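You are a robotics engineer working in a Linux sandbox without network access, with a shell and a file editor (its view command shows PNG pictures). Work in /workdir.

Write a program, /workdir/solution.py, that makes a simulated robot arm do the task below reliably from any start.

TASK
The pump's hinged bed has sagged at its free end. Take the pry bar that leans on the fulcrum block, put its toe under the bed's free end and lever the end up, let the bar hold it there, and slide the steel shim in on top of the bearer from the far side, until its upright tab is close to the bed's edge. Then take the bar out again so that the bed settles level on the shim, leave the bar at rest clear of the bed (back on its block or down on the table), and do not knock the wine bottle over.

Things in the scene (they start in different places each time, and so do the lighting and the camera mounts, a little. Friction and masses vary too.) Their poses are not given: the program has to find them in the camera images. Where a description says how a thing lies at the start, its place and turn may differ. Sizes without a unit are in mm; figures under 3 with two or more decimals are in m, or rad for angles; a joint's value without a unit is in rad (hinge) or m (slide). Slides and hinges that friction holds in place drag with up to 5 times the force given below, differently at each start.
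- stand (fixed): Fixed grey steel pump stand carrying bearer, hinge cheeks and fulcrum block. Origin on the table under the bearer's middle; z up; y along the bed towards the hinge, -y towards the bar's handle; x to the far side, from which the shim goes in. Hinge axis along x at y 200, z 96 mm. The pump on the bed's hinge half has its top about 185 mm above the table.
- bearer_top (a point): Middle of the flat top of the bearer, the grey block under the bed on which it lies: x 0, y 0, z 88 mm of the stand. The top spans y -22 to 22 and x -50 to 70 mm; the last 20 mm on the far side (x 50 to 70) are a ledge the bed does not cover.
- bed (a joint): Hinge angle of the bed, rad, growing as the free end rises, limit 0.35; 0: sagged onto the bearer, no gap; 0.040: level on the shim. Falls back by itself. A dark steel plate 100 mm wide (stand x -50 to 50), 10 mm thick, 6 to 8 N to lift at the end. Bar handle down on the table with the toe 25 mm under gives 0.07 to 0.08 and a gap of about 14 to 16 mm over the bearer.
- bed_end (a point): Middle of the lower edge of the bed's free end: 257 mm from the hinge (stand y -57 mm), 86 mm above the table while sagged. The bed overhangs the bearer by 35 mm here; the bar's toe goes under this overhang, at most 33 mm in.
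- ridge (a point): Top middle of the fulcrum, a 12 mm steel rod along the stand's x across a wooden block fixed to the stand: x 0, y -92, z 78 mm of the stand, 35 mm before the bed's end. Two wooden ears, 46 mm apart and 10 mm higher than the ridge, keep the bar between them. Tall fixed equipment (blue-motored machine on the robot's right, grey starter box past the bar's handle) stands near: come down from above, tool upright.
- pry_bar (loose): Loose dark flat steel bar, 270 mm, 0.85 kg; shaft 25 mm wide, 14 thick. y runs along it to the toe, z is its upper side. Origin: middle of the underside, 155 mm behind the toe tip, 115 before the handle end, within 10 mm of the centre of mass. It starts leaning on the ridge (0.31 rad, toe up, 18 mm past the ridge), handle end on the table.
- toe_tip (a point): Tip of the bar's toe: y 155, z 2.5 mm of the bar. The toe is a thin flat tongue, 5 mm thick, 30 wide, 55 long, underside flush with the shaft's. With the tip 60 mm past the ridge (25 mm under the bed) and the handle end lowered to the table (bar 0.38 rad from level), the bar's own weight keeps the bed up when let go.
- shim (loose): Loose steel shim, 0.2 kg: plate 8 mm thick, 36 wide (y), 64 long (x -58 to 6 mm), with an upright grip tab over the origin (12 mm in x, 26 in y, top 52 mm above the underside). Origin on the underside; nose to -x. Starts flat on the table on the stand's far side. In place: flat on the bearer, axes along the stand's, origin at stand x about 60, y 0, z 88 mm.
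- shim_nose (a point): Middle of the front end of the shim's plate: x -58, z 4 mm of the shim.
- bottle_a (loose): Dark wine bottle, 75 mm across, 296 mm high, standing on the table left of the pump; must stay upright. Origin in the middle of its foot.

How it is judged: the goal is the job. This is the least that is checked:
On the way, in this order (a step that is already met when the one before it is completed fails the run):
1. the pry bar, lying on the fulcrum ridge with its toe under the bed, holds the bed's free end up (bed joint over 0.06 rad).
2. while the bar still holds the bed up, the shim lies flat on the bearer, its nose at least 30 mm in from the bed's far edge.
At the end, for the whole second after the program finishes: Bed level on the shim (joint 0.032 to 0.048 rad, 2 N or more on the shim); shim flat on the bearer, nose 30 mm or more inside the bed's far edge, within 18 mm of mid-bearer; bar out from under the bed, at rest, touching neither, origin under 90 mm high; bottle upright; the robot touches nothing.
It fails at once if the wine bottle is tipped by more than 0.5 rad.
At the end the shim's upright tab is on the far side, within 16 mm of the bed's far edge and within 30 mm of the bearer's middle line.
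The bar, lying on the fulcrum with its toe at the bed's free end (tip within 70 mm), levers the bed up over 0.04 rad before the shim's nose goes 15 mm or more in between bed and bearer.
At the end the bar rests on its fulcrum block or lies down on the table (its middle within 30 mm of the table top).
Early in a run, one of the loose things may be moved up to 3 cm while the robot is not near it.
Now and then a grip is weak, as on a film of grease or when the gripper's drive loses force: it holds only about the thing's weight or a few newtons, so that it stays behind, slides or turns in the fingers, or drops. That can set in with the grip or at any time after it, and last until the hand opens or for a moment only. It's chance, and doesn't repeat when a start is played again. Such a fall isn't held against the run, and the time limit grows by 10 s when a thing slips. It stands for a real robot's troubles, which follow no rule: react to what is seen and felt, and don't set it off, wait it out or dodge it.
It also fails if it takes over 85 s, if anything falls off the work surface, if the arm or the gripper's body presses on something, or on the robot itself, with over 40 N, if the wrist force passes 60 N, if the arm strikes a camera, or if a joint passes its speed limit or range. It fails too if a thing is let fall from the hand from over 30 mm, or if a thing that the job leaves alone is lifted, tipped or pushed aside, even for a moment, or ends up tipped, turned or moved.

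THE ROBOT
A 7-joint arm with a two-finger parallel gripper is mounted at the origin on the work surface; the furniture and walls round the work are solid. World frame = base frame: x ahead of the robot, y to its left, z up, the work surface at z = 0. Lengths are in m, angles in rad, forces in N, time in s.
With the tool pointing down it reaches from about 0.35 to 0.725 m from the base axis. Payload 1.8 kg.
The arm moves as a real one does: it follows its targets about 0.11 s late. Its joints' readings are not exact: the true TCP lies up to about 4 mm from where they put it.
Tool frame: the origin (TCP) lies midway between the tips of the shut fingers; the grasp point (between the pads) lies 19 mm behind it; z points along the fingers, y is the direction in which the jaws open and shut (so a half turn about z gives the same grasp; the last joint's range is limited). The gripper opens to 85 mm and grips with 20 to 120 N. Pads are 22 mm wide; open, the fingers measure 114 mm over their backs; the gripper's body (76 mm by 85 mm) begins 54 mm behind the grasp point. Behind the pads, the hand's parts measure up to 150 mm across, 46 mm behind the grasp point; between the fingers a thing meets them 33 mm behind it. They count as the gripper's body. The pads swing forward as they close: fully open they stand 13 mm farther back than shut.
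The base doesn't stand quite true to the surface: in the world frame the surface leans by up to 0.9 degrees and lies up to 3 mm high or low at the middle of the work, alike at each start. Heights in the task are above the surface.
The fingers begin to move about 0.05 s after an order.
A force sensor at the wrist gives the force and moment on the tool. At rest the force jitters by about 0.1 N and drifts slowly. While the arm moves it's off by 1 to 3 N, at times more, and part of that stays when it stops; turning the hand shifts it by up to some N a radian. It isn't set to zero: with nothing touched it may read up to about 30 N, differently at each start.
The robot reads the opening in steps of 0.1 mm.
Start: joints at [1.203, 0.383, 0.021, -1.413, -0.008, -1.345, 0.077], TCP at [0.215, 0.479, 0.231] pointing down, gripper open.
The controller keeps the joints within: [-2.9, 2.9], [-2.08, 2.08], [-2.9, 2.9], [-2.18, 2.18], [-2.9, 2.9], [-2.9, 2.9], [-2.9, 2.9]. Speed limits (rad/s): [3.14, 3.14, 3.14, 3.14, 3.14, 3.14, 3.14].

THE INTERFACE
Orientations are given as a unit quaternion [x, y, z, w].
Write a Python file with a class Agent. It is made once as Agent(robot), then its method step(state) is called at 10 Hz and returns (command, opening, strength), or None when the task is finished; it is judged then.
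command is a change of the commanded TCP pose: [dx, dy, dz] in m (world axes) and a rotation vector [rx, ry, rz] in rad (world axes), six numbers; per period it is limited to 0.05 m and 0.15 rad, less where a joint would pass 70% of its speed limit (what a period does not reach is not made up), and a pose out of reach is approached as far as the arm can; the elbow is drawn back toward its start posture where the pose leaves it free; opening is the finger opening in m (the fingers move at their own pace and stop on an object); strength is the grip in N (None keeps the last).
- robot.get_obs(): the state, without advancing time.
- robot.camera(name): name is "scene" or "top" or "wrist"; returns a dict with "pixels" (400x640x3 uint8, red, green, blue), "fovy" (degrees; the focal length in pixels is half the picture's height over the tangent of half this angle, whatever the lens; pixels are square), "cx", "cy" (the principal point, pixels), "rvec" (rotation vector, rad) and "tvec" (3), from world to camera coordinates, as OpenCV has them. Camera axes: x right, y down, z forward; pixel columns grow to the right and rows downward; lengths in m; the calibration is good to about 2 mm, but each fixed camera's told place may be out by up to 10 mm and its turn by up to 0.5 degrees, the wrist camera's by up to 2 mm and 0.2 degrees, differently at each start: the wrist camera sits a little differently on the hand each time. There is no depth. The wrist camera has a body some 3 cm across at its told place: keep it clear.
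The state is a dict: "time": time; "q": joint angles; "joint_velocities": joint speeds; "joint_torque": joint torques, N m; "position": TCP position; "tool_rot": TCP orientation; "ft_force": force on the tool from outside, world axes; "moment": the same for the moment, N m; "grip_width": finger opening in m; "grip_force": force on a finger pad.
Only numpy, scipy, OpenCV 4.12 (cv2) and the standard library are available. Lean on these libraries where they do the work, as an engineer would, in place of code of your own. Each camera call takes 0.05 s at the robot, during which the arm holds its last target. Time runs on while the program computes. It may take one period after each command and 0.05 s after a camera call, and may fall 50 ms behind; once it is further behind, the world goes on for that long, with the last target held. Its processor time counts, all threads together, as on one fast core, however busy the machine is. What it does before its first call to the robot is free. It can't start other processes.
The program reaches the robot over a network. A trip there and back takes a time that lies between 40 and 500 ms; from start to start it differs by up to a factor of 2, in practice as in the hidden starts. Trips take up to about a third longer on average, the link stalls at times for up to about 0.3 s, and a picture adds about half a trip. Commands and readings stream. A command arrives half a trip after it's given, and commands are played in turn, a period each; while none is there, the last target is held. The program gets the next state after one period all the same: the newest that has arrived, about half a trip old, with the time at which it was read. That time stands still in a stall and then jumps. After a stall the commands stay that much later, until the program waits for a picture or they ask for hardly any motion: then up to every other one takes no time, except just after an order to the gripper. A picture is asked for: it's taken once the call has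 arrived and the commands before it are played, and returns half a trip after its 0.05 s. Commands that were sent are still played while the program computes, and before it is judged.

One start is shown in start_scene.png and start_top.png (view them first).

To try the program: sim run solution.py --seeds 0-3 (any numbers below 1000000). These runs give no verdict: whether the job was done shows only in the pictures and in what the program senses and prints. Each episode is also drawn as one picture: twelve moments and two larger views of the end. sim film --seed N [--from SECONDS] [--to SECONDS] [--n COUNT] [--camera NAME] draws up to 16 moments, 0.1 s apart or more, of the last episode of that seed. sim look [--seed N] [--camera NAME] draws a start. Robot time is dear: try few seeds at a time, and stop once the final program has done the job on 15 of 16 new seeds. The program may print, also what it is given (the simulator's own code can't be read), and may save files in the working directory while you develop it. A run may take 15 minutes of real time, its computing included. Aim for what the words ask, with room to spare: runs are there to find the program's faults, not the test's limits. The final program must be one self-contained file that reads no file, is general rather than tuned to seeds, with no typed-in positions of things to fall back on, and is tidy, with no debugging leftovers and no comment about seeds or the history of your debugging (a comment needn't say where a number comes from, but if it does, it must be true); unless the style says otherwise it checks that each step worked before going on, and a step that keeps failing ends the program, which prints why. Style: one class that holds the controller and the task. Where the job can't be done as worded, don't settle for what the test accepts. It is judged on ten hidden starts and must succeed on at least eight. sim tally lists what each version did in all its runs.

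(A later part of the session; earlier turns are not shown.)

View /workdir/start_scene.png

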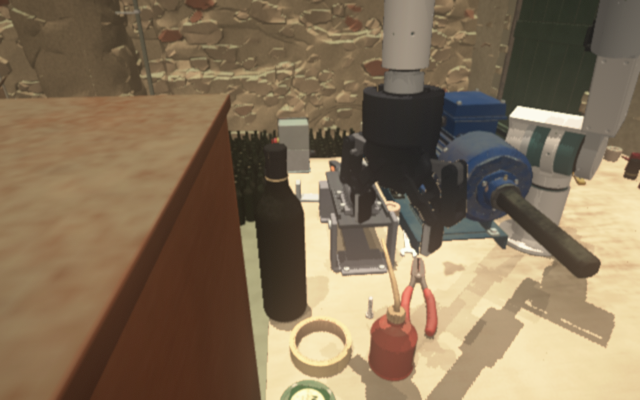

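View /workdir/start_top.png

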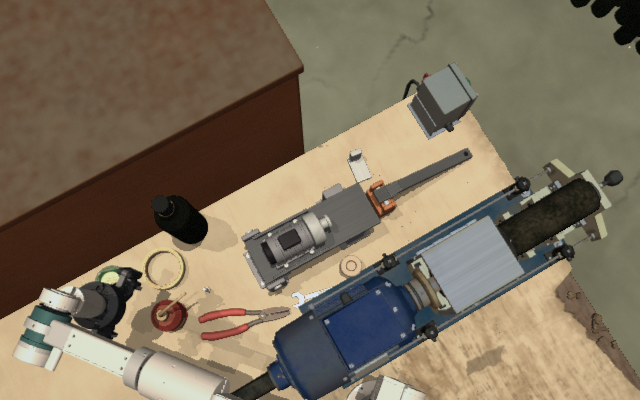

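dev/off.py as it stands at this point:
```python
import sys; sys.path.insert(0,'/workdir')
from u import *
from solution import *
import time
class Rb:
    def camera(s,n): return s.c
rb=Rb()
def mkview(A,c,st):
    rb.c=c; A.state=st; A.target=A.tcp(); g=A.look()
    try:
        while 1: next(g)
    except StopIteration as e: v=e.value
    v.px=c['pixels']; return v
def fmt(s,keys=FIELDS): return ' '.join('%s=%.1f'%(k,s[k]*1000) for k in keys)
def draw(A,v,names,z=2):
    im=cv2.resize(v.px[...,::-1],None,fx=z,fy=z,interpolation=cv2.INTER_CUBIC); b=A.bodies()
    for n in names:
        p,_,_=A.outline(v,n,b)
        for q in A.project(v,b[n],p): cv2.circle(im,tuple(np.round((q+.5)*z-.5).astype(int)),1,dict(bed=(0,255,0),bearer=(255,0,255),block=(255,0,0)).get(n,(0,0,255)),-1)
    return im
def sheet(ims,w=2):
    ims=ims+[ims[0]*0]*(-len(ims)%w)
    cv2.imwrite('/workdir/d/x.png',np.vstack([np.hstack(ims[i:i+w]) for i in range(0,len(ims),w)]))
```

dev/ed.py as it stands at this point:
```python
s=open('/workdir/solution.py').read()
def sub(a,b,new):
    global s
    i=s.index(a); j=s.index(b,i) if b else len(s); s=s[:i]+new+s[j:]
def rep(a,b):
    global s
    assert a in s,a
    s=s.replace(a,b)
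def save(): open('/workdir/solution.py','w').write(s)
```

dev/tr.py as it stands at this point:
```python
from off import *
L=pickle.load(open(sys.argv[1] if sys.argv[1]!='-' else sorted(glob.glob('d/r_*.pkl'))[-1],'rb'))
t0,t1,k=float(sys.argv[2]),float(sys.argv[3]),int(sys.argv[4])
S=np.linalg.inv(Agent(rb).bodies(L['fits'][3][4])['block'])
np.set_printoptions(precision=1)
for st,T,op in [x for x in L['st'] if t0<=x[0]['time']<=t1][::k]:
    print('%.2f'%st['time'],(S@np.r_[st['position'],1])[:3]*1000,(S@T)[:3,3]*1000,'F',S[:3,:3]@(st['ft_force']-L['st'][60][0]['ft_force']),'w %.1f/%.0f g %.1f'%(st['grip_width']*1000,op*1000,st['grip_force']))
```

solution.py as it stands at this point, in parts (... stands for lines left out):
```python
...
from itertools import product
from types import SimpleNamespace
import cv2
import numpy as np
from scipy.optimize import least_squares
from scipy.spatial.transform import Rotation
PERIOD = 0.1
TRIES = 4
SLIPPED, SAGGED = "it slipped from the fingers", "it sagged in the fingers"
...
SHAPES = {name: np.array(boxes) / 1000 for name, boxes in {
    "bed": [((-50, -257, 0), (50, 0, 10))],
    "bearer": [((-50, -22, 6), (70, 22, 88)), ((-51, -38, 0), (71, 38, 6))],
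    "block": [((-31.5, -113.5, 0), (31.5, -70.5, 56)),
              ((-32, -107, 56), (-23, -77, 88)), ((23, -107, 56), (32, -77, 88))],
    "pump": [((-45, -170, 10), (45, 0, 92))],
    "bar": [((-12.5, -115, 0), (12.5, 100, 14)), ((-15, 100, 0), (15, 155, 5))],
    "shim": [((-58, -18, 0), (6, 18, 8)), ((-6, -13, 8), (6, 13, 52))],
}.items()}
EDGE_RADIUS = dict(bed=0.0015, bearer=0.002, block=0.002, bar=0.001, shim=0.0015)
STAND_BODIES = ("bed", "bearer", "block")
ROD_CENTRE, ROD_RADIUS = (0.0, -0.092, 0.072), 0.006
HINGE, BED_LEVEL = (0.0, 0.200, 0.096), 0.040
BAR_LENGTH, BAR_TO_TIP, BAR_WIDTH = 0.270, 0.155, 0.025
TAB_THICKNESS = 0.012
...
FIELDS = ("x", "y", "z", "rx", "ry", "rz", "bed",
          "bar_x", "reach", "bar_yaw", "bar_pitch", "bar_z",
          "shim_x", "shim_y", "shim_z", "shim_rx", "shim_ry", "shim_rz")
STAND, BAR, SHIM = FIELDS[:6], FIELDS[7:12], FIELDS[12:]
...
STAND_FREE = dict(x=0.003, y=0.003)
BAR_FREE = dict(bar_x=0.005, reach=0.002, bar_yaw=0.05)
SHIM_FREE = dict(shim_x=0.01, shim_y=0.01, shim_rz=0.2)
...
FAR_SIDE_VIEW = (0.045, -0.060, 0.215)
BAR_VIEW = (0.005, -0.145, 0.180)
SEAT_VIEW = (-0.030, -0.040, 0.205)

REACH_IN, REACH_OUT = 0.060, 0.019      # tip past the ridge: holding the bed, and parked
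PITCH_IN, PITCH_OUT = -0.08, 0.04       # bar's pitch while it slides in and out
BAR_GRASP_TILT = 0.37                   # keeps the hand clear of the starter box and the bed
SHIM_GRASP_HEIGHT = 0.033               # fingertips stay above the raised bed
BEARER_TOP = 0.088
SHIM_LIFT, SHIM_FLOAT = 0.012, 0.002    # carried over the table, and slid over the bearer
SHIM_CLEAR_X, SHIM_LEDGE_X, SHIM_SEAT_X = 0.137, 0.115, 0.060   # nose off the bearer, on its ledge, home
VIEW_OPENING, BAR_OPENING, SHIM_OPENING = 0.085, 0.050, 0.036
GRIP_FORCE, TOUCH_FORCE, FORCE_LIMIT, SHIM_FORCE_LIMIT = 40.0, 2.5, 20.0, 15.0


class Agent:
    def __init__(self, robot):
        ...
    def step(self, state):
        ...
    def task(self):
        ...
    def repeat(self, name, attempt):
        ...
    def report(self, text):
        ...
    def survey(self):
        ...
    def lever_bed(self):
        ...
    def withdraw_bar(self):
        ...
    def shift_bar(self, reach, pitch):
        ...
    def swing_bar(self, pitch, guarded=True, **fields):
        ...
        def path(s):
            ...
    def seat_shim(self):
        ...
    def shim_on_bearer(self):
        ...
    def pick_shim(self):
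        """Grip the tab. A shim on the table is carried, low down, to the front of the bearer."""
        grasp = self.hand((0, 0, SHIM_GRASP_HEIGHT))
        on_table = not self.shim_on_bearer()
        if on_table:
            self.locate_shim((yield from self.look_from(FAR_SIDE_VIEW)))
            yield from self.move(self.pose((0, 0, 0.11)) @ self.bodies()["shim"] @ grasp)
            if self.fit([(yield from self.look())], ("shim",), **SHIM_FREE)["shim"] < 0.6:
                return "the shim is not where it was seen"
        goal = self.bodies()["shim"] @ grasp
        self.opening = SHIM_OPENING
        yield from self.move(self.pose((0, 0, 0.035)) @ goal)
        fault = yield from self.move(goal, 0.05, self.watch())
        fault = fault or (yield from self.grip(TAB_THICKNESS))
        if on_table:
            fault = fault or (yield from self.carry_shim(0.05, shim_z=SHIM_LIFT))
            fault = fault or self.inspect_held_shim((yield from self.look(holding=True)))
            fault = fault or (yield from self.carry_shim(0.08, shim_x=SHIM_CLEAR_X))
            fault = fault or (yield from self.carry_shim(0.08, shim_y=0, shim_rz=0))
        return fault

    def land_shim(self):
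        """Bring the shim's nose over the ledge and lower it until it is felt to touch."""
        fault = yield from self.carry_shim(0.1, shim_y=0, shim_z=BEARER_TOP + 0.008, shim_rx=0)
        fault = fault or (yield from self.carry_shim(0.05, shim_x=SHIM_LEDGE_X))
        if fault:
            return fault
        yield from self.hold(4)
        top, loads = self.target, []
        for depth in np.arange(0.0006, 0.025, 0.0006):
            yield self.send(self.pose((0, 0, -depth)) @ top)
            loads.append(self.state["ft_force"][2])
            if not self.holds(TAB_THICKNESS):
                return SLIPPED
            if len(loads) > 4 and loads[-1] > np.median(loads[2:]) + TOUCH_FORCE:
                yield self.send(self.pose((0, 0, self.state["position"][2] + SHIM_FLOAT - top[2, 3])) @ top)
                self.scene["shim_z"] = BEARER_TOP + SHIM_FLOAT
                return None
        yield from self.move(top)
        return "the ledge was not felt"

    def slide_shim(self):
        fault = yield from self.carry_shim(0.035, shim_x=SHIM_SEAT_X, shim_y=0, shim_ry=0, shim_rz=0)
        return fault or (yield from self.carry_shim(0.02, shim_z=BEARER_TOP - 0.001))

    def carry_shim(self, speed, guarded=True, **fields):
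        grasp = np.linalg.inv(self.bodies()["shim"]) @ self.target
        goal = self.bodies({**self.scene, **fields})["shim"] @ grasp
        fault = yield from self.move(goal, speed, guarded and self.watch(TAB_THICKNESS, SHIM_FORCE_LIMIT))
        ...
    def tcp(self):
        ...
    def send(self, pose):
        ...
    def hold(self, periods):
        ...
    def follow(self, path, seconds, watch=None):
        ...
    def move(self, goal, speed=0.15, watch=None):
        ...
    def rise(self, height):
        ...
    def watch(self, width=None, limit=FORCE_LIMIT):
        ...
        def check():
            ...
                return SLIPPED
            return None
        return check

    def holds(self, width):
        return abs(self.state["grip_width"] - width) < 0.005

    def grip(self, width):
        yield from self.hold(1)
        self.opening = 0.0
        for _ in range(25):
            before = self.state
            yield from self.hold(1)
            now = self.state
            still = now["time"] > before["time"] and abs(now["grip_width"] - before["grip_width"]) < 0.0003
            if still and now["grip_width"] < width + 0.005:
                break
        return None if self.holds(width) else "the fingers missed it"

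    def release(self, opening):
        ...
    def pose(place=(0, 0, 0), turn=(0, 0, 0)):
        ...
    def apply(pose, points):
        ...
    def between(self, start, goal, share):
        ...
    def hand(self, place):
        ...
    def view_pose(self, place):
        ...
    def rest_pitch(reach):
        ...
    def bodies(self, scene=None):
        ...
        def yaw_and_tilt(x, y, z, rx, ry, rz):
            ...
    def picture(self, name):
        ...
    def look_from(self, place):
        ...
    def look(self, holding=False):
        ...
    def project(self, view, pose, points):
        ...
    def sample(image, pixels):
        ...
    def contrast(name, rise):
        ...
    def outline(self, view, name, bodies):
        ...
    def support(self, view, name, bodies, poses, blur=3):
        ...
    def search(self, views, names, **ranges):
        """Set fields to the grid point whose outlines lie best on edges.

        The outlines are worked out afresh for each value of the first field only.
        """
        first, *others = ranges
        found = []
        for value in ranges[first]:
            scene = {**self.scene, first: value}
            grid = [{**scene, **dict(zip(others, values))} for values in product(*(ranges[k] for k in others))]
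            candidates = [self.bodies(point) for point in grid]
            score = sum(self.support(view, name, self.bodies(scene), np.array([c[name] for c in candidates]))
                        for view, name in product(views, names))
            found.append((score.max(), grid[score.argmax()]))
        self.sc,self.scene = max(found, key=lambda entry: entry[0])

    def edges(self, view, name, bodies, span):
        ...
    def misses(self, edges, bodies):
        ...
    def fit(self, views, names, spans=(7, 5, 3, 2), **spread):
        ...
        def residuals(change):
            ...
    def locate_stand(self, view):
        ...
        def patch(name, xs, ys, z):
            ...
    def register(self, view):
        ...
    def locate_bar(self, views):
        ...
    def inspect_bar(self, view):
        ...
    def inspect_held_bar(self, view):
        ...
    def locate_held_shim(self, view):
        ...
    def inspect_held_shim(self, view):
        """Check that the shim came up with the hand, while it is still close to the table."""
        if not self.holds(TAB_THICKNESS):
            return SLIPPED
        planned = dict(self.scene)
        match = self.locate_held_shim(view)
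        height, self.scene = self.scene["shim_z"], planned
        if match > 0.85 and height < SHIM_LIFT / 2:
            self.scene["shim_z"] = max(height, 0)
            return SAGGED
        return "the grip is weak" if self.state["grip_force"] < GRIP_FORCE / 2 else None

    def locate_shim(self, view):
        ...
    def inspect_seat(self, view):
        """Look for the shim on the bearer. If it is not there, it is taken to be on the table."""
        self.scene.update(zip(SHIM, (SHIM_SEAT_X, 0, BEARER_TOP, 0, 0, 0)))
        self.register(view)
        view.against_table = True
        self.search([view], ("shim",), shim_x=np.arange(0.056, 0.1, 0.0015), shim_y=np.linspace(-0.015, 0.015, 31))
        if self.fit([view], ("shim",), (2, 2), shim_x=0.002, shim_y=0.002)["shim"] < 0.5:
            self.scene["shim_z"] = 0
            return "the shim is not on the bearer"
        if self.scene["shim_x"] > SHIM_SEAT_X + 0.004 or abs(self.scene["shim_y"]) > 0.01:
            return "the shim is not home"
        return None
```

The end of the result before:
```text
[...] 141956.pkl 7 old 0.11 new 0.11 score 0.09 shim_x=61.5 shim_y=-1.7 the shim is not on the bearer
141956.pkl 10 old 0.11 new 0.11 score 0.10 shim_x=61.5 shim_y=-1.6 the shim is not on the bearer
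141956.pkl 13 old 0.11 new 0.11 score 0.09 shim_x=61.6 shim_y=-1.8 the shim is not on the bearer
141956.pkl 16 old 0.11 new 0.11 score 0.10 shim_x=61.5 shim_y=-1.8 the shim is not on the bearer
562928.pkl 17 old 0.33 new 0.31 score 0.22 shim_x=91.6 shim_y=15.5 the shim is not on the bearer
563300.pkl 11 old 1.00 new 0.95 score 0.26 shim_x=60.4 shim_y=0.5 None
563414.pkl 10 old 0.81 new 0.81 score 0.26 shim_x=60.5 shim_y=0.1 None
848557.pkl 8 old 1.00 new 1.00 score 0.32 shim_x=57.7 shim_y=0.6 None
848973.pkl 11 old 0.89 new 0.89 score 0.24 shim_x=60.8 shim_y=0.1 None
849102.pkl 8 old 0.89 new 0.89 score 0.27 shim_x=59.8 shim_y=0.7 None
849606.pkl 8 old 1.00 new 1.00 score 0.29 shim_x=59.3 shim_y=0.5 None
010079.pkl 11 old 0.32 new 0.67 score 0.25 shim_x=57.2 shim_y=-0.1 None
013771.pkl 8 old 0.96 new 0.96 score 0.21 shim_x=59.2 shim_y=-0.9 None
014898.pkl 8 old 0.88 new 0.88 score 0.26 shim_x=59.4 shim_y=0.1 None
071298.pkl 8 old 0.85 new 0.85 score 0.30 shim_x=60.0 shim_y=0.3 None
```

```bash
cd /workdir; python3 - <<'E'
import sys; sys.path.insert(0,'dev')
from off import *
for f in sorted(glob.glob('d/r_*.pkl'))[-11:]:
    L=pickle.load(open(f,'rb')); S=np.linalg.inv(Agent(rb).bodies(L['fits'][3][4])['block'])
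    P=np.array([(S@T)[:3,3]*1000 for st,T,op in L['st'] if op==0]); F=np.array([S[:3,:3]@st['ft_force'] for st,T,op in L['st'] if op==0])
    m=(P[:,0]>70)&(P[:,0]<100)&(P[:,2]>100)
    if m.any():
        i=np.nonzero(m)[0]; print('touch - nominal %.1f'%(P[m,2].mean()-123),'slide force range',np.ptp(F[i[0]:i[-1]+8],axis=0).round(1))
from ed import *
rep("self.sc,self.scene = max(found, key=lambda entry: entry[0])","self.scene = max(found, key=lambda entry: entry[0])[1]")
rep("0.137, 0.115, 0.060 ","0.137, 0.115, 0.061 ")
rep("SHIM_SEAT_X + 0.004","SHIM_SEAT_X + 0.0035")
sub('    def land_shim','    def slide_shim','''    def land_shim(self):
        """Bring the shim's nose over the ledge and lower it until it is felt to touch.

        A slipping grip feels no touch, so the descent also ends a little below the ledge's height.
        """
        fault = yield from self.carry_shim(0.1, shim_y=0, shim_z=BEARER_TOP + 0.008, shim_rx=0)
        fault = fault or (yield from self.carry_shim(0.05, shim_x=SHIM_LEDGE_X))
        if fault:
            return fault
        yield from self.hold(4)
        top, loads = self.target, []
        for depth in np.minimum(np.arange(1, 26) * 0.0006, 0.012):
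            yield self.send(self.pose((0, 0, -depth)) @ top)
            loads.append(self.state["ft_force"][2])
            if not self.holds(TAB_THICKNESS):
                return SLIPPED
            if len(loads) > 4 and loads[-1] > np.median(loads[2:]) + TOUCH_FORCE:
                break
        yield self.send(self.pose((0, 0, self.state["position"][2] + SHIM_FLOAT - top[2, 3])) @ top)
        self.scene["shim_z"] = BEARER_TOP + SHIM_FLOAT
        return None

''')
rep('''        return "the grip is weak" if self.state["grip_force"] < GRIP_FORCE / 2 else None
''','''        return self.check_grip_force()
''')
rep('''shim_y=0, shim_rz=0))
        return fault''','''shim_y=0, shim_rz=0))
        return fault or self.check_grip_force()''')
rep('''    def grip(self, width):''','''    def check_grip_force(self):
        return "the grip is weak" if self.state["grip_force"] < GRIP_FORCE / 2 else None

    def grip(self, width):''')
save()
E
sed -n 1,340p solution.py
```

```text
touch - nominal -0.3 slide force range [1.2 1.1 1.4]
touch - nominal 0.1 slide force range [0.8 0.8 1.1]
touch - nominal 0.3 slide force range [0.9 1.  1.2]
touch - nominal -0.1 slide force range [1.8 1.  2.6]
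touch - nominal -0.2 slide force range [1.7 1.1 3.6]
touch - nominal -0.1 slide force range [2.5 1.3 5.5]
touch - nominal 0.2 slide force range [1.7 1.  3.3]
touch - nominal 6.3 slide force range [0.8 1.4 1.4]
touch - nominal -0.1 slide force range [1.4 1.1 0.9]
touch - nominal -0.1 slide force range [0.9 1.5 0.9]
"""Lever the pump's bed up with the pry bar, slide the shim in, take the bar out again.

The top camera finds the stand roughly. From then on the outlines of box models are fitted
to wrist pictures, before each action to aim it and after it to see whether it worked.
Poses are 4x4 matrices, lengths are in m and angles in rad.
"""
from itertools import product
from types import SimpleNamespace

import cv2
import numpy as np
from scipy.optimize import least_squares
from scipy.spatial.transform import Rotation

PERIOD = 0.1
TRIES = 4
SLIPPED, SAGGED = "it slipped from the fingers", "it sagged in the fingers"

# Boxes of each body in its own frame, as (low corner, high corner) in mm.
SHAPES = {name: np.array(boxes) / 1000 for name, boxes in {
    "bed": [((-50, -257, 0), (50, 0, 10))],
    "bearer": [((-50, -22, 6), (70, 22, 88)), ((-51, -38, 0), (71, 38, 6))],
    "block": [((-31.5, -113.5, 0), (31.5, -70.5, 56)),
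              ((-32, -107, 56), (-23, -77, 88)), ((23, -107, 56), (32, -77, 88))],
    "pump": [((-45, -170, 10), (45, 0, 92))],
    "bar": [((-12.5, -115, 0), (12.5, 100, 14)), ((-15, 100, 0), (15, 155, 5))],
    "shim": [((-58, -18, 0), (6, 18, 8)), ((-6, -13, 8), (6, 13, 52))],
}.items()}
EDGE_RADIUS = dict(bed=0.0015, bearer=0.002, block=0.002, bar=0.001, shim=0.0015)
STAND_BODIES = ("bed", "bearer", "block")
ROD_CENTRE, ROD_RADIUS = (0.0, -0.092, 0.072), 0.006
HINGE, BED_LEVEL = (0.0, 0.200, 0.096), 0.040
BAR_LENGTH, BAR_TO_TIP, BAR_WIDTH = 0.270, 0.155, 0.025
TAB_THICKNESS = 0.012

# The scene estimate. Stand: pose in the world. Bed: hinge angle. Bar: sideways offset on the
# ridge, reach of the tip past the ridge, yaw, pitch relative to lying at rest, and height over
# the ridge. Shim: pose in the stand's frame.
FIELDS = ("x", "y", "z", "rx", "ry", "rz", "bed",
          "bar_x", "reach", "bar_yaw", "bar_pitch", "bar_z",
          "shim_x", "shim_y", "shim_z", "shim_rx", "shim_ry", "shim_rz")
STAND, BAR, SHIM = FIELDS[:6], FIELDS[7:12], FIELDS[12:]

# Expected errors of the fields that a fit is free to change.
STAND_FREE = dict(x=0.003, y=0.003)
BAR_FREE = dict(bar_x=0.005, reach=0.002, bar_yaw=0.05)
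SHIM_FREE = dict(shim_x=0.01, shim_y=0.01, shim_rz=0.2)

# TCP places in the stand's frame from which the wrist camera has a good view.
FAR_SIDE_VIEW = (0.045, -0.060, 0.215)
BAR_VIEW = (0.005, -0.145, 0.180)
SEAT_VIEW = (-0.030, -0.040, 0.205)

REACH_IN, REACH_OUT = 0.060, 0.019      # tip past the ridge: holding the bed, and parked
PITCH_IN, PITCH_OUT = -0.08, 0.04       # bar's pitch while it slides in and out
BAR_GRASP_TILT = 0.37                   # keeps the hand clear of the starter box and the bed
SHIM_GRASP_HEIGHT = 0.033               # fingertips stay above the raised bed
BEARER_TOP = 0.088
SHIM_LIFT, SHIM_FLOAT = 0.012, 0.002    # carried over the table, and slid over the bearer
SHIM_CLEAR_X, SHIM_LEDGE_X, SHIM_SEAT_X = 0.137, 0.115, 0.061   # nose off the bearer, on its ledge, home
VIEW_OPENING, BAR_OPENING, SHIM_OPENING = 0.085, 0.050, 0.036
GRIP_FORCE, TOUCH_FORCE, FORCE_LIMIT, SHIM_FORCE_LIMIT = 40.0, 2.5, 20.0, 15.0


class Agent:
    def __init__(self, robot):
        cv2.setNumThreads(1)
        self.robot = robot
        self.state = None
        self.target = None          # commanded TCP pose
        self.rests = 0              # how often it has been compared with the measured pose
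        self.opening = VIEW_OPENING
        self.scene = dict.fromkeys(FIELDS, 0.0)
        self.script = self.task()

    def step(self, state):
        self.state = state
        try:
            return next(self.script, None)
        except RuntimeError as reason:
            print(f"Stopped at {state['time']:.1f} s: {reason}")
            return None

    # ---------------------------------------------------------------- task

    def task(self):
        self.target = self.tcp()
        yield from self.survey()
        yield from self.repeat("lever the bed up", self.lever_bed)
        yield from self.repeat("seat the shim", self.seat_shim)
        self.inspect_bar((yield from self.look_from(BAR_VIEW)))
        yield from self.repeat("take the bar out", self.withdraw_bar)
        self.report("job done")

    def repeat(self, name, attempt):
        """Run an attempt until it reports no fault."""
        for _ in range(TRIES):
            fault = yield from attempt()
            self.report(f"{name}: {fault or 'ok'}")
            if not fault:
                return
        raise RuntimeError(f"could not {name}: {fault}")

    def report(self, text):
        print(f"{self.state['time']:5.1f} s  {text}")

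    def survey(self):
        """Locate the stand: roughly from above, then from two wrist views."""
        self.scene["reach"] = REACH_OUT
        self.locate_stand(self.picture("top"))
        over_bottle = self.target.copy()
        over_bottle[2, 3] = 0.32
        over_stand = self.view_pose(FAR_SIDE_VIEW)
        over_stand[2, 3] = over_bottle[2, 3]
        yield from self.move(over_bottle, 0.2)
        yield from self.move(over_stand, 0.28)
        views = [(yield from self.look_from(FAR_SIDE_VIEW))]
        shifts = np.arange(-0.036, 0.037, 0.003)
        self.search(views, ("bed", "block"), rz=self.scene["rz"] + np.linspace(-0.15, 0.15, 7),
                    x=self.scene["x"] + shifts, y=self.scene["y"] + shifts)
        self.fit(views, STAND_BODIES, x=0.01, y=0.01, z=0.005, rz=0.05)
        views.append((yield from self.look_from(BAR_VIEW)))
        self.fit(views, STAND_BODIES, x=0.01, y=0.01, z=0.005, rz=0.05)
        self.locate_bar(views[1:])
        match = self.fit(views, STAND_BODIES + ("bar",), x=0.01, y=0.01, z=0.005,
                         rx=0.012, ry=0.008, rz=0.05, **BAR_FREE)
        if match["block"] < 0.4:
            raise RuntimeError("the stand is not where the top camera showed it")
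        self.inspect_bar(views[1])

    def lever_bed(self):
        fault = yield from self.shift_bar(REACH_IN, PITCH_IN)
        if self.scene["reach"] > 0.050 and self.scene["bed"] > 0.066:
            return None
        return fault or f"the bed is only at {self.scene['bed']:.3f} rad"

    def withdraw_bar(self):
        fault = yield from self.shift_bar(REACH_OUT, PITCH_OUT)
        if self.scene["reach"] > 0.029:
            return fault or "the toe is still at the bed"
        if abs(self.scene["bed"] - BED_LEVEL) > 0.012:
            raise RuntimeError(f"the bed settled at {self.scene['bed']:.3f} rad, not level")
        return None

    def shift_bar(self, reach, pitch):
        """Raise the handle, slide the bar over the ridge, lay it down, and look at the result."""
        grasp = self.pose((0, 0, 0.007), (-BAR_GRASP_TILT, 0, 0)) @ self.hand((0, 0, -0.018))
        goal = self.bodies()["bar"] @ grasp
        start = self.scene["reach"]
        self.opening = BAR_OPENING
        yield from self.move(goal @ self.pose((0, 0, -0.04)))
        fault = yield from self.move(goal, 0.05, self.watch())
        fault = fault or (yield from self.grip(BAR_WIDTH))
        if not fault:
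            fault = yield from self.swing_bar(pitch, bar_z=-0.001)
            if not fault and reach == REACH_IN:
                fault = self.inspect_held_bar((yield from self.look(holding=True)))
            if not fault:
                fault = yield from self.swing_bar(pitch, reach=reach, bar_x=0, bar_yaw=0)
                if fault and self.holds(BAR_WIDTH):
                    yield from self.swing_bar(pitch, guarded=False, reach=start)
            if self.holds(BAR_WIDTH):
                yield from self.swing_bar(None, bar_z=0)
        yield from self.release(BAR_OPENING)
        yield from self.rise(0.11)
        self.inspect_bar((yield from self.look_from(BAR_VIEW)))
        return fault

    def swing_bar(self, pitch, guarded=True, **fields):
        """Move the held bar on the ridge to a pitch or, for None, down to rest."""
        grasp = np.linalg.inv(self.bodies()["bar"]) @ self.target
        start, end = dict(self.scene), {**self.scene, **fields}
        end["bar_pitch"] = 0.0 if pitch is None else pitch - self.rest_pitch(end["reach"])

        def path(s):
            self.scene.update({k: start[k] + s * (end[k] - start[k]) for k in BAR})
            return self.bodies()["bar"] @ grasp

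        travel = np.linalg.norm((self.bodies(end)["bar"] - self.bodies()["bar"])[:3, 3])
        return (yield from self.follow(path, 0.3 + travel / 0.03, guarded and self.watch(BAR_WIDTH)))

    def seat_shim(self):
        """One try at the shim, from wherever the last try left it: table, hand or bearer."""
        if self.holds(TAB_THICKNESS):
            fault = None
            self.locate_held_shim((yield from self.look(holding=True)))
        else:
            fault = yield from self.pick_shim()
        if not fault and not self.shim_on_bearer():
            fault = yield from self.land_shim()
        fault = fault or (yield from self.slide_shim())

        low = self.scene["shim_z"] < 2 * SHIM_LIFT
        if fault and self.holds(TAB_THICKNESS):
            retreat = dict(shim_z=0) if low else dict(shim_x=SHIM_CLEAR_X)
            yield from self.carry_shim(0.05, guarded=False, **retreat)
            if not low and self.holds(TAB_THICKNESS):
                return fault
        yield from self.release(SHIM_OPENING)
        yield from self.rise(0.17)
        if low:
            self.scene["shim_z"] = 0
            return fault
        misplaced = self.inspect_seat((yield from self.look_from(SEAT_VIEW)))
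        return misplaced and (fault or misplaced)

    def shim_on_bearer(self):
        return self.scene["shim_z"] > BEARER_TOP / 2 and self.scene["shim_x"] < SHIM_LEDGE_X

    def pick_shim(self):
        """Grip the tab. A shim on the table is carried, low down, to the front of the bearer."""
        grasp = self.hand((0, 0, SHIM_GRASP_HEIGHT))
        on_table = not self.shim_on_bearer()
        if on_table:
            self.locate_shim((yield from self.look_from(FAR_SIDE_VIEW)))
            yield from self.move(self.pose((0, 0, 0.11)) @ self.bodies()["shim"] @ grasp)
            if self.fit([(yield from self.look())], ("shim",), **SHIM_FREE)["shim"] < 0.6:
                return "the shim is not where it was seen"
        goal = self.bodies()["shim"] @ grasp
        self.opening = SHIM_OPENING
        yield from self.move(self.pose((0, 0, 0.035)) @ goal)
        fault = yield from self.move(goal, 0.05, self.watch())
        fault = fault or (yield from self.grip(TAB_THICKNESS))
        if on_table:
            fault = fault or (yield from self.carry_shim(0.05, shim_z=SHIM_LIFT))
            fault = fault or self.inspect_held_shim((yield from self.look(holding=True)))
            fault = fault or (yield from self.carry_shim(0.08, shim_x=SHIM_CLEAR_X))
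            fault = fault or (yield from self.carry_shim(0.08, shim_y=0, shim_rz=0))
        return fault or self.check_grip_force()

    def land_shim(self):
        """Bring the shim's nose over the ledge and lower it until it is felt to touch.

        A slipping grip feels no touch, so the descent also ends a little below the ledge's height.
        """
        fault = yield from self.carry_shim(0.1, shim_y=0, shim_z=BEARER_TOP + 0.008, shim_rx=0)
        fault = fault or (yield from self.carry_shim(0.05, shim_x=SHIM_LEDGE_X))
        if fault:
            return fault
        yield from self.hold(4)
        top, loads = self.target, []
        for depth in np.minimum(np.arange(1, 26) * 0.0006, 0.012):
            yield self.send(self.pose((0, 0, -depth)) @ top)
            loads.append(self.state["ft_force"][2])
            if not self.holds(TAB_THICKNESS):
                return SLIPPED
            if len(loads) > 4 and loads[-1] > np.median(loads[2:]) + TOUCH_FORCE:
                break
        yield self.send(self.pose((0, 0, self.state["position"][2] + SHIM_FLOAT - top[2, 3])) @ top)
        self.scene["shim_z"] = BEARER_TOP + SHIM_FLOAT
        return None

    def slide_shim(self):
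        fault = yield from self.carry_shim(0.035, shim_x=SHIM_SEAT_X, shim_y=0, shim_ry=0, shim_rz=0)
        return fault or (yield from self.carry_shim(0.02, shim_z=BEARER_TOP - 0.001))

    def carry_shim(self, speed, guarded=True, **fields):
        grasp = np.linalg.inv(self.bodies()["shim"]) @ self.target
        goal = self.bodies({**self.scene, **fields})["shim"] @ grasp
        fault = yield from self.move(goal, speed, guarded and self.watch(TAB_THICKNESS, SHIM_FORCE_LIMIT))
        reached = np.linalg.inv(self.bodies()["block"]) @ self.target @ np.linalg.inv(grasp)
        yaw, ry, rx = Rotation.from_matrix(reached[:3, :3]).as_euler("ZYX")
        self.scene.update(zip(SHIM, (*reached[:3, 3], rx, ry, yaw)))
        return fault

    # ---------------------------------------------------------------- motion

    def tcp(self):
        return self.pose(self.state["position"], Rotation.from_quat(self.state["tool_rot"]).as_rotvec())

    def send(self, pose):
        turn = Rotation.from_matrix(pose[:3, :3] @ self.target[:3, :3].T).as_rotvec()
        command = np.r_[pose[:3, 3] - self.target[:3, 3], turn]
        self.target = pose
        return command, self.opening, GRIP_FORCE

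    def hold(self, periods):
        for _ in range(periods):
            yield self.send(self.target)

    def follow(self, path, seconds, watch=None):
        """Run along path(0..1), easing in and out. Returns the fault that stopped it, if any."""
        count = int(np.ceil(seconds / PERIOD))
        for s in np.arange(1, count + 1) / count:
            yield self.send(path(s * s * (3 - 2 * s)))
            fault = watch and watch()
            if fault:
                return fault
        return None

    def move(self, goal, speed=0.15, watch=None):
        start = self.target
        distance = np.linalg.norm(goal[:3, 3] - start[:3, 3])
        angle = Rotation.from_matrix(start[:3, :3].T @ goal[:3, :3]).magnitude()
        seconds = 0.2 + max(distance / speed, angle / 0.7)
        return (yield from self.follow(lambda s: self.between(start, goal, s), seconds, watch))

    def rise(self, height):
        goal = self.target.copy()
        goal[2, 3] = max(goal[2, 3], self.scene["z"] + height)
        yield from self.move(goal)

    def watch(self, width=None, limit=FORCE_LIMIT):
        """A check for a collision and, given its width, for the loss of the held thing."""
        tare = np.array(self.state["ft_force"])

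        def check():
            if np.linalg.norm(self.state["ft_force"] - tare) > limit:
                return "the hand met resistance"
            if width and not self.holds(width):
                return SLIPPED
            return None
        return check

    def holds(self, width):
        return abs(self.state["grip_width"] - width) < 0.005

    def check_grip_force(self):
        return "the grip is weak" if self.state["grip_force"] < GRIP_FORCE / 2 else None

    def grip(self, width):
        yield from self.hold(1)
        self.opening = 0.0
        for _ in range(25):
            before = self.state
            yield from self.hold(1)
            now = self.state
            still = now["time"] > before["time"] and abs(now["grip_width"] - before["grip_width"]) < 0.0003
            if still and now["grip_width"] < width + 0.005:
                break
        return None if self.holds(width) else "the fingers missed it"

    def release(self, opening):
        yield from self.hold(2)
        self.opening = opening
        for _ in range(25):
            yield from self.hold(1)
            if self.state["grip_width"] > opening - 0.008:
                return
        raise RuntimeError("the hand does not open")
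```

```bash
cd /workdir; python3 dev/tr.py d/r_1799220010079.pkl 36 41.5 1;  python3 dev/tr.py $(ls d/r_*.pkl | tail -1) 29.5 33 1
```

```text
36.05 [138.2   2.8  45.5] [136.9  -0.7  81.3] F [-0.6  0.9 -2.4] w 11.0/0 g 42.8
36.14 [136.6   1.   49. ] [136.9  -0.7  92.7] F [-0.7  1.2 -2. ] w 11.0/0 g 42.9
36.20 [134.6  -1.1  51.9] [136.9  -0.7 103.7] F [-1.2  0.8 -2.3] w 11.0/0 g 42.9
36.20 [134.6  -1.1  51.9] [136.9  -0.7 113.7] F [-1.2  0.8 -2.3] w 11.0/0 g 42.9
36.20 [134.6  -1.1  51.9] [136.9  -0.7 121.7] F [-1.2  0.8 -2.3] w 11.0/0 g 42.9
36.54 [136.4  -1.7  87.1] [136.9  -0.7 127. ] F [-1.4 -0.  -2.5] w 11.0/0 g 42.9
36.65 [136.7  -0.9  99.2] [136.9  -0.7 129. ] F [-1.5  1.  -1.6] w 11.0/0 g 42.9
36.74 [136.8  -0.9 108.8] [135.7  -0.7 129. ] F [-0.9  0.4 -1.7] w 11.0/0 g 42.9
36.85 [136.9  -0.8 118.4] [132.6  -0.7 129. ] F [-1.6  0.4 -1.7] w 11.0/0 g 42.9
36.95 [136.9  -0.7 124.7] [128.3  -0.7 129. ] F [-1.1  0.5 -1.7] w 11.0/0 g 42.9
37.05 [136.9  -0.7 128. ] [123.6  -0.7 129. ] F [-0.5  0.4 -1.5] w 11.0/0 g 42.9
37.15 [136.7  -0.5 129.3] [119.3  -0.7 129. ] F [-0.8  0.8 -1.6] w 11.0/0 g 42.9
37.24 [136.   -0.8 130.8] [116.1  -0.7 129. ] F [-0.1  0.5 -1.9] w 11.0/0 g 42.9
37.34 [131.8  -0.5 130.4] [114.9  -0.7 129. ] F [-0.8  0.2 -1.6] w 11.0/0 g 42.9
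37.44 [126.9  -0.2 129.8] [114.9  -0.7 129. ] F [-0.9  0.5 -1.9] w 11.0/0 g 42.9
37.55 [121.7  -0.7 129.5] [114.9  -0.7 129. ] F [-0.3  0.4 -1.7] w 11.0/0 g 42.9
37.65 [117.8  -1.5 129.4] [114.9  -0.7 129. ] F [-0.5  0.2 -1.1] w 11.0/0 g 42.9
37.74 [115.8  -1.4 129.4] [114.9  -0.7 129. ] F [-0.8  0.2 -1.5] w 11.0/0 g 42.9
37.85 [115.1  -1.  129.2] [114.9  -0.7 128.4] F [-0.8  0.4 -1.7] w 11.0/0 g 42.9
37.95 [114.9  -1.2 129.2] [114.9  -0.7 127.8] F [-0.6  0.4 -1.4] w 11.0/0 g 42.9
38.04 [114.8  -1.  129.1] [114.9  -0.7 127.2] F [-0.7  0.4 -1.6] w 11.0/0 g 42.9
38.15 [114.7  -1.2 129.1] [114.9  -0.7 126.6] F [-0.7  0.2 -1.5] w 11.0/0 g 42.9
38.25 [114.8  -0.8 128.9] [114.9  -0.6 126. ] F [-0.6  0.1 -1. ] w 11.0/0 g 42.9
38.35 [114.9  -0.  128.5] [114.9  -0.6 125.4] F [-0.9  0.1 -1.5] w 11.0/0 g 42.9
38.45 [115.1   0.1 128.2] [114.9  -0.6 124.8] F [-0.8  0.2 -1.6] w 11.0/0 g 42.9
38.55 [115.1  -0.2 127.8] [114.9  -0.6 124.2] F [-0.3  0.5 -1.5] w 11.0/0 g 42.9
38.64 [115.1  -0.4 127.5] [114.9  -0.6 123.6] F [-0.6  0.2 -1.6] w 11.0/0 g 42.9
38.74 [115.1  -0.5 127.2] [114.9  -0.6 123. ] F [-0.8  0.4 -1.4] w 11.0/0 g 42.9
38.84 [115.2  -0.6 126.7] [114.9  -0.6 122.4] F [-0.1  0.3 -1.3] w 11.0/0 g 42.9
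38.94 [115.   -0.6 125.6] [115.   -0.6 121.8] F [-0.9  0.4 -1.4] w 11.0/0 g 42.9
39.05 [115.   -0.6 124.5] [115.   -0.6 121.2] F [-0.3  0.4 -1.5] w 11.0/0 g 42.9
39.14 [114.9  -0.7 123.7] [115.   -0.6 120.6] F [-0.7  0.6 -1.3] w 11.0/0 g 42.9
39.24 [114.9  -0.6 122.9] [115.   -0.6 120. ] F [-0.6  0.6 -1.7] w 11.0/0 g 42.9
39.35 [114.9  -0.6 122.2] [115.   -0.6 119.4] F [-0.7  0.5 -2. ] w 11.0/0 g 42.9
39.44 [114.9  -0.6 121.6] [115.   -0.6 118.8] F [-0.5  0.5 -1.6] w 11.0/0 g 42.9
39.55 [115.   -0.6 121.3] [115.   -0.6 118.2] F [-0.6  0.6  0.6] w 11.0/0 g 43.1
39.65 [115.   -0.7 121.2] [114.9  -0.6 123.2] F [-0.3  0.6  2.4] w 11.0/0 g 43.4
39.74 [115.1  -0.6 121.1] [114.5  -0.6 123.2] F [-0.1  1.   4.8] w 11.0/0 g 43.7
39.84 [115.2  -0.7 120.9] [113.1  -0.6 123.2] F [-0.   1.1  7.4] w 11.0/0 g 44.2
39.95 [115.3  -0.6 120.9] [110.9  -0.6 123.2] F [-0.4  0.4  8.3] w 11.0/0 g 44.4
40.05 [115.3  -0.6 120.9] [108.   -0.6 123.2] F [0.5 0.7 8.3] w 11.0/0 g 44.3
40.15 [115.2  -0.6 121. ] [104.6  -0.6 123.2] F [0.7 0.5 6.7] w 11.0/0 g 44.1
40.25 [115.   -0.7 121.2] [100.7  -0.6 123.2] F [1.  1.  3.8] w 11.0/0 g 43.6
40.34 [112.7  -0.9 121.3] [ 96.5  -0.6 123.2] F [0.7 0.1 1.2] w 11.0/0 g 43.2
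40.44 [109.   -0.6 121.2] [ 92.   -0.6 123.2] F [0.3 0.5 0.1] w 11.0/0 g 43.0
40.54 [105.3   0.3 121.2] [ 87.4  -0.6 123.2] F [-0.5  0.6 -1.7] w 11.0/0 g 42.9
40.64 [101.6  -0.5 121.7] [ 82.9  -0.6 123.2] F [-1.   0.6 -2.2] w 11.0/0 g 42.8
40.74 [ 97.9  -1.5 122.5] [ 78.4  -0.6 123.2] F [-0.4  1.  -1.6] w 11.0/0 g 42.8
40.85 [ 93.4  -0.7 122.9] [ 74.2  -0.6 123.2] F [-0.6  0.4 -0.7] w 11.0/0 g 42.8
40.94 [ 89.4  -0.8 123.1] [ 70.3  -0.6 123.2] F [ 0.2  0.6 -1.5] w 11.0/0 g 42.8
41.05 [ 84.6  -0.7 123.3] [ 66.9  -0.6 123.2] F [-1.   0.4 -2.1] w 11.0/0 g 42.8
41.14 [ 80.6  -0.6 123.3] [ 64.   -0.6 123.2] F [-0.3  0.1 -2.1] w 11.0/0 g 42.8
41.24 [ 76.3  -0.6 123.4] [ 61.8  -0.6 123.2] F [-0.1 -0.1 -1.8] w 11.0/0 g 42.8
41.34 [ 72.2  -0.6 123.4] [ 60.4  -0.6 123.2] F [-0.1  0.6 -1.8] w 11.0/0 g 42.8
41.44 [ 68.6  -0.6 123.4] [ 59.9  -0.6 123.2] F [-0.6  0.1 -2. ] w 11.0/0 g 42.8
29.54 [127.8   1.1 130. ] [116.   -0.4 129. ] F [ 1.2  0.7 -2.5] w 11.0/0 g 43.9
29.64 [122.8  -0.2 129.9] [114.8  -0.4 129. ] F [ 0.5 -0.3 -1.2] w 11.0/0 g 43.9
29.73 [119.2  -0.2 129.8] [114.8  -0.4 129. ] F [ 0.3  0.1 -1.4] w 11.0/0 g 43.9
29.84 [116.1  -0.1 129.6] [114.8  -0.4 129. ] F [ 0.1 -0.2 -1.5] w 11.0/0 g 43.9
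29.94 [115.1  -0.3 129.5] [114.8  -0.4 129. ] F [ 0.5 -0.5 -1.6] w 11.0/0 g 43.9
30.04 [114.9  -0.3 129.3] [114.8  -0.4 129. ] F [ 0.7 -0.6 -1.8] w 11.0/0 g 43.9
30.14 [114.8  -0.5 129.2] [114.8  -0.4 128.4] F [ 0.6 -0.4 -1.6] w 11.0/0 g 43.9
30.24 [114.7  -0.5 129.2] [114.8  -0.4 127.8] F [ 0.9 -0.5 -1.5] w 11.0/0 g 43.9
30.33 [114.7  -0.6 129.1] [114.8  -0.4 127.2] F [ 0.5 -0.2 -1.5] w 11.0/0 g 43.9
30.41 [114.7  -0.7 128.9] [114.8  -0.4 126.6] F [ 0.4 -0.4 -1.4] w 11.0/0 g 43.9
30.53 [114.7  -0.8 128.6] [114.8  -0.4 126. ] F [ 0.3 -0.4 -1.6] w 11.0/0 g 43.9
30.63 [114.7  -0.8 128.3] [114.8  -0.4 125.4] F [ 0.5 -0.5 -1.5] w 11.0/0 g 43.9
30.74 [114.7  -0.9 128. ] [114.8  -0.4 124.8] F [ 0.8  0.  -1.4] w 11.0/0 g 43.9
30.84 [114.9  -0.9 127.7] [114.8  -0.4 124.2] F [ 0.4 -0.7 -1.4] w 11.0/0 g 44.0
30.93 [115.   -0.4 127.4] [114.8  -0.4 123.6] F [ 0.5 -0.7 -1.3] w 11.0/0 g 44.0
31.03 [114.9  -0.5 126.4] [114.8  -0.4 123. ] F [ 0.2 -0.6 -1.4] w 11.0/0 g 43.9
31.14 [114.9  -0.2 125.1] [114.9  -0.4 122.4] F [ 0.6 -0.2 -1. ] w 11.0/0 g 43.9
31.24 [114.9  -0.2 124.2] [114.9  -0.4 121.8] F [ 0.7 -0.3 -1.4] w 11.0/0 g 43.9
31.34 [114.8  -0.4 123.4] [114.9  -0.3 121.2] F [ 0.4 -0.7 -1.4] w 11.0/0 g 43.9
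31.43 [114.8  -0.3 122.7] [114.9  -0.3 120.6] F [ 0.4 -0.6 -1.7] w 11.0/0 g 43.9
31.54 [114.8  -0.3 122. ] [114.9  -0.3 120. ] F [ 0.7 -0.5 -1.4] w 11.0/0 g 43.9
31.64 [114.8  -0.3 121.4] [114.9  -0.3 119.4] F [ 0.8 -0.8 -1.4] w 11.0/0 g 43.9
31.74 [114.8  -0.3 121.1] [114.9  -0.3 118.8] F [ 0.8 -0.4  0.1] w 11.0/0 g 44.2
31.83 [114.9  -0.3 120.9] [114.8  -0.4 122.9] F [0.5 0.  1.9] w 11.0/0 g 44.4
31.93 [115.   -0.3 120.9] [114.4  -0.4 122.9] F [1.  0.  3.7] w 11.0/0 g 44.7
31.93 [115.   -0.3 120.9] [113.   -0.4 122.9] F [1.  0.  3.7] w 11.0/0 g 44.7
32.13 [114.9  -0.3 120.8] [110.8  -0.4 122.9] F [ 1.9 -0.2  4. ] w 11.0/0 g 44.7
32.23 [114.9  -0.2 120.9] [107.9  -0.4 122.9] F [ 3.2 -0.5  3.9] w 11.0/0 g 44.7
32.34 [113.8   0.  120.9] [104.5  -0.4 122.9] F [ 1.2 -0.5  0.5] w 11.0/0 g 44.1
32.44 [111.6  -0.1 120.9] [100.6  -0.4 122.9] F [ 0.5 -0.2 -1.8] w 11.0/0 g 44.0
32.53 [109.8   0.7 121.4] [ 96.4  -0.4 122.9] F [ 0.7  0.2 -1.7] w 11.0/0 g 44.0
32.63 [107.1   0.8 122.1] [ 91.9  -0.4 122.9] F [ 1.  -0.2 -1.9] w 11.0/0 g 43.9
32.74 [103.1  -0.8 122.8] [ 87.3  -0.4 122.9] F [ 0.7 -0.5 -1.5] w 11.0/0 g 43.9
32.83 [ 99.6  -0.4 123. ] [ 82.8  -0.4 122.9] F [ 0.9  0.  -1.5] w 11.0/0 g 43.9
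32.93 [ 95.3  -0.8 123.2] [ 78.3  -0.4 122.9] F [ 0.2 -0.7 -1.6] w 11.0/0 g 43.9
```

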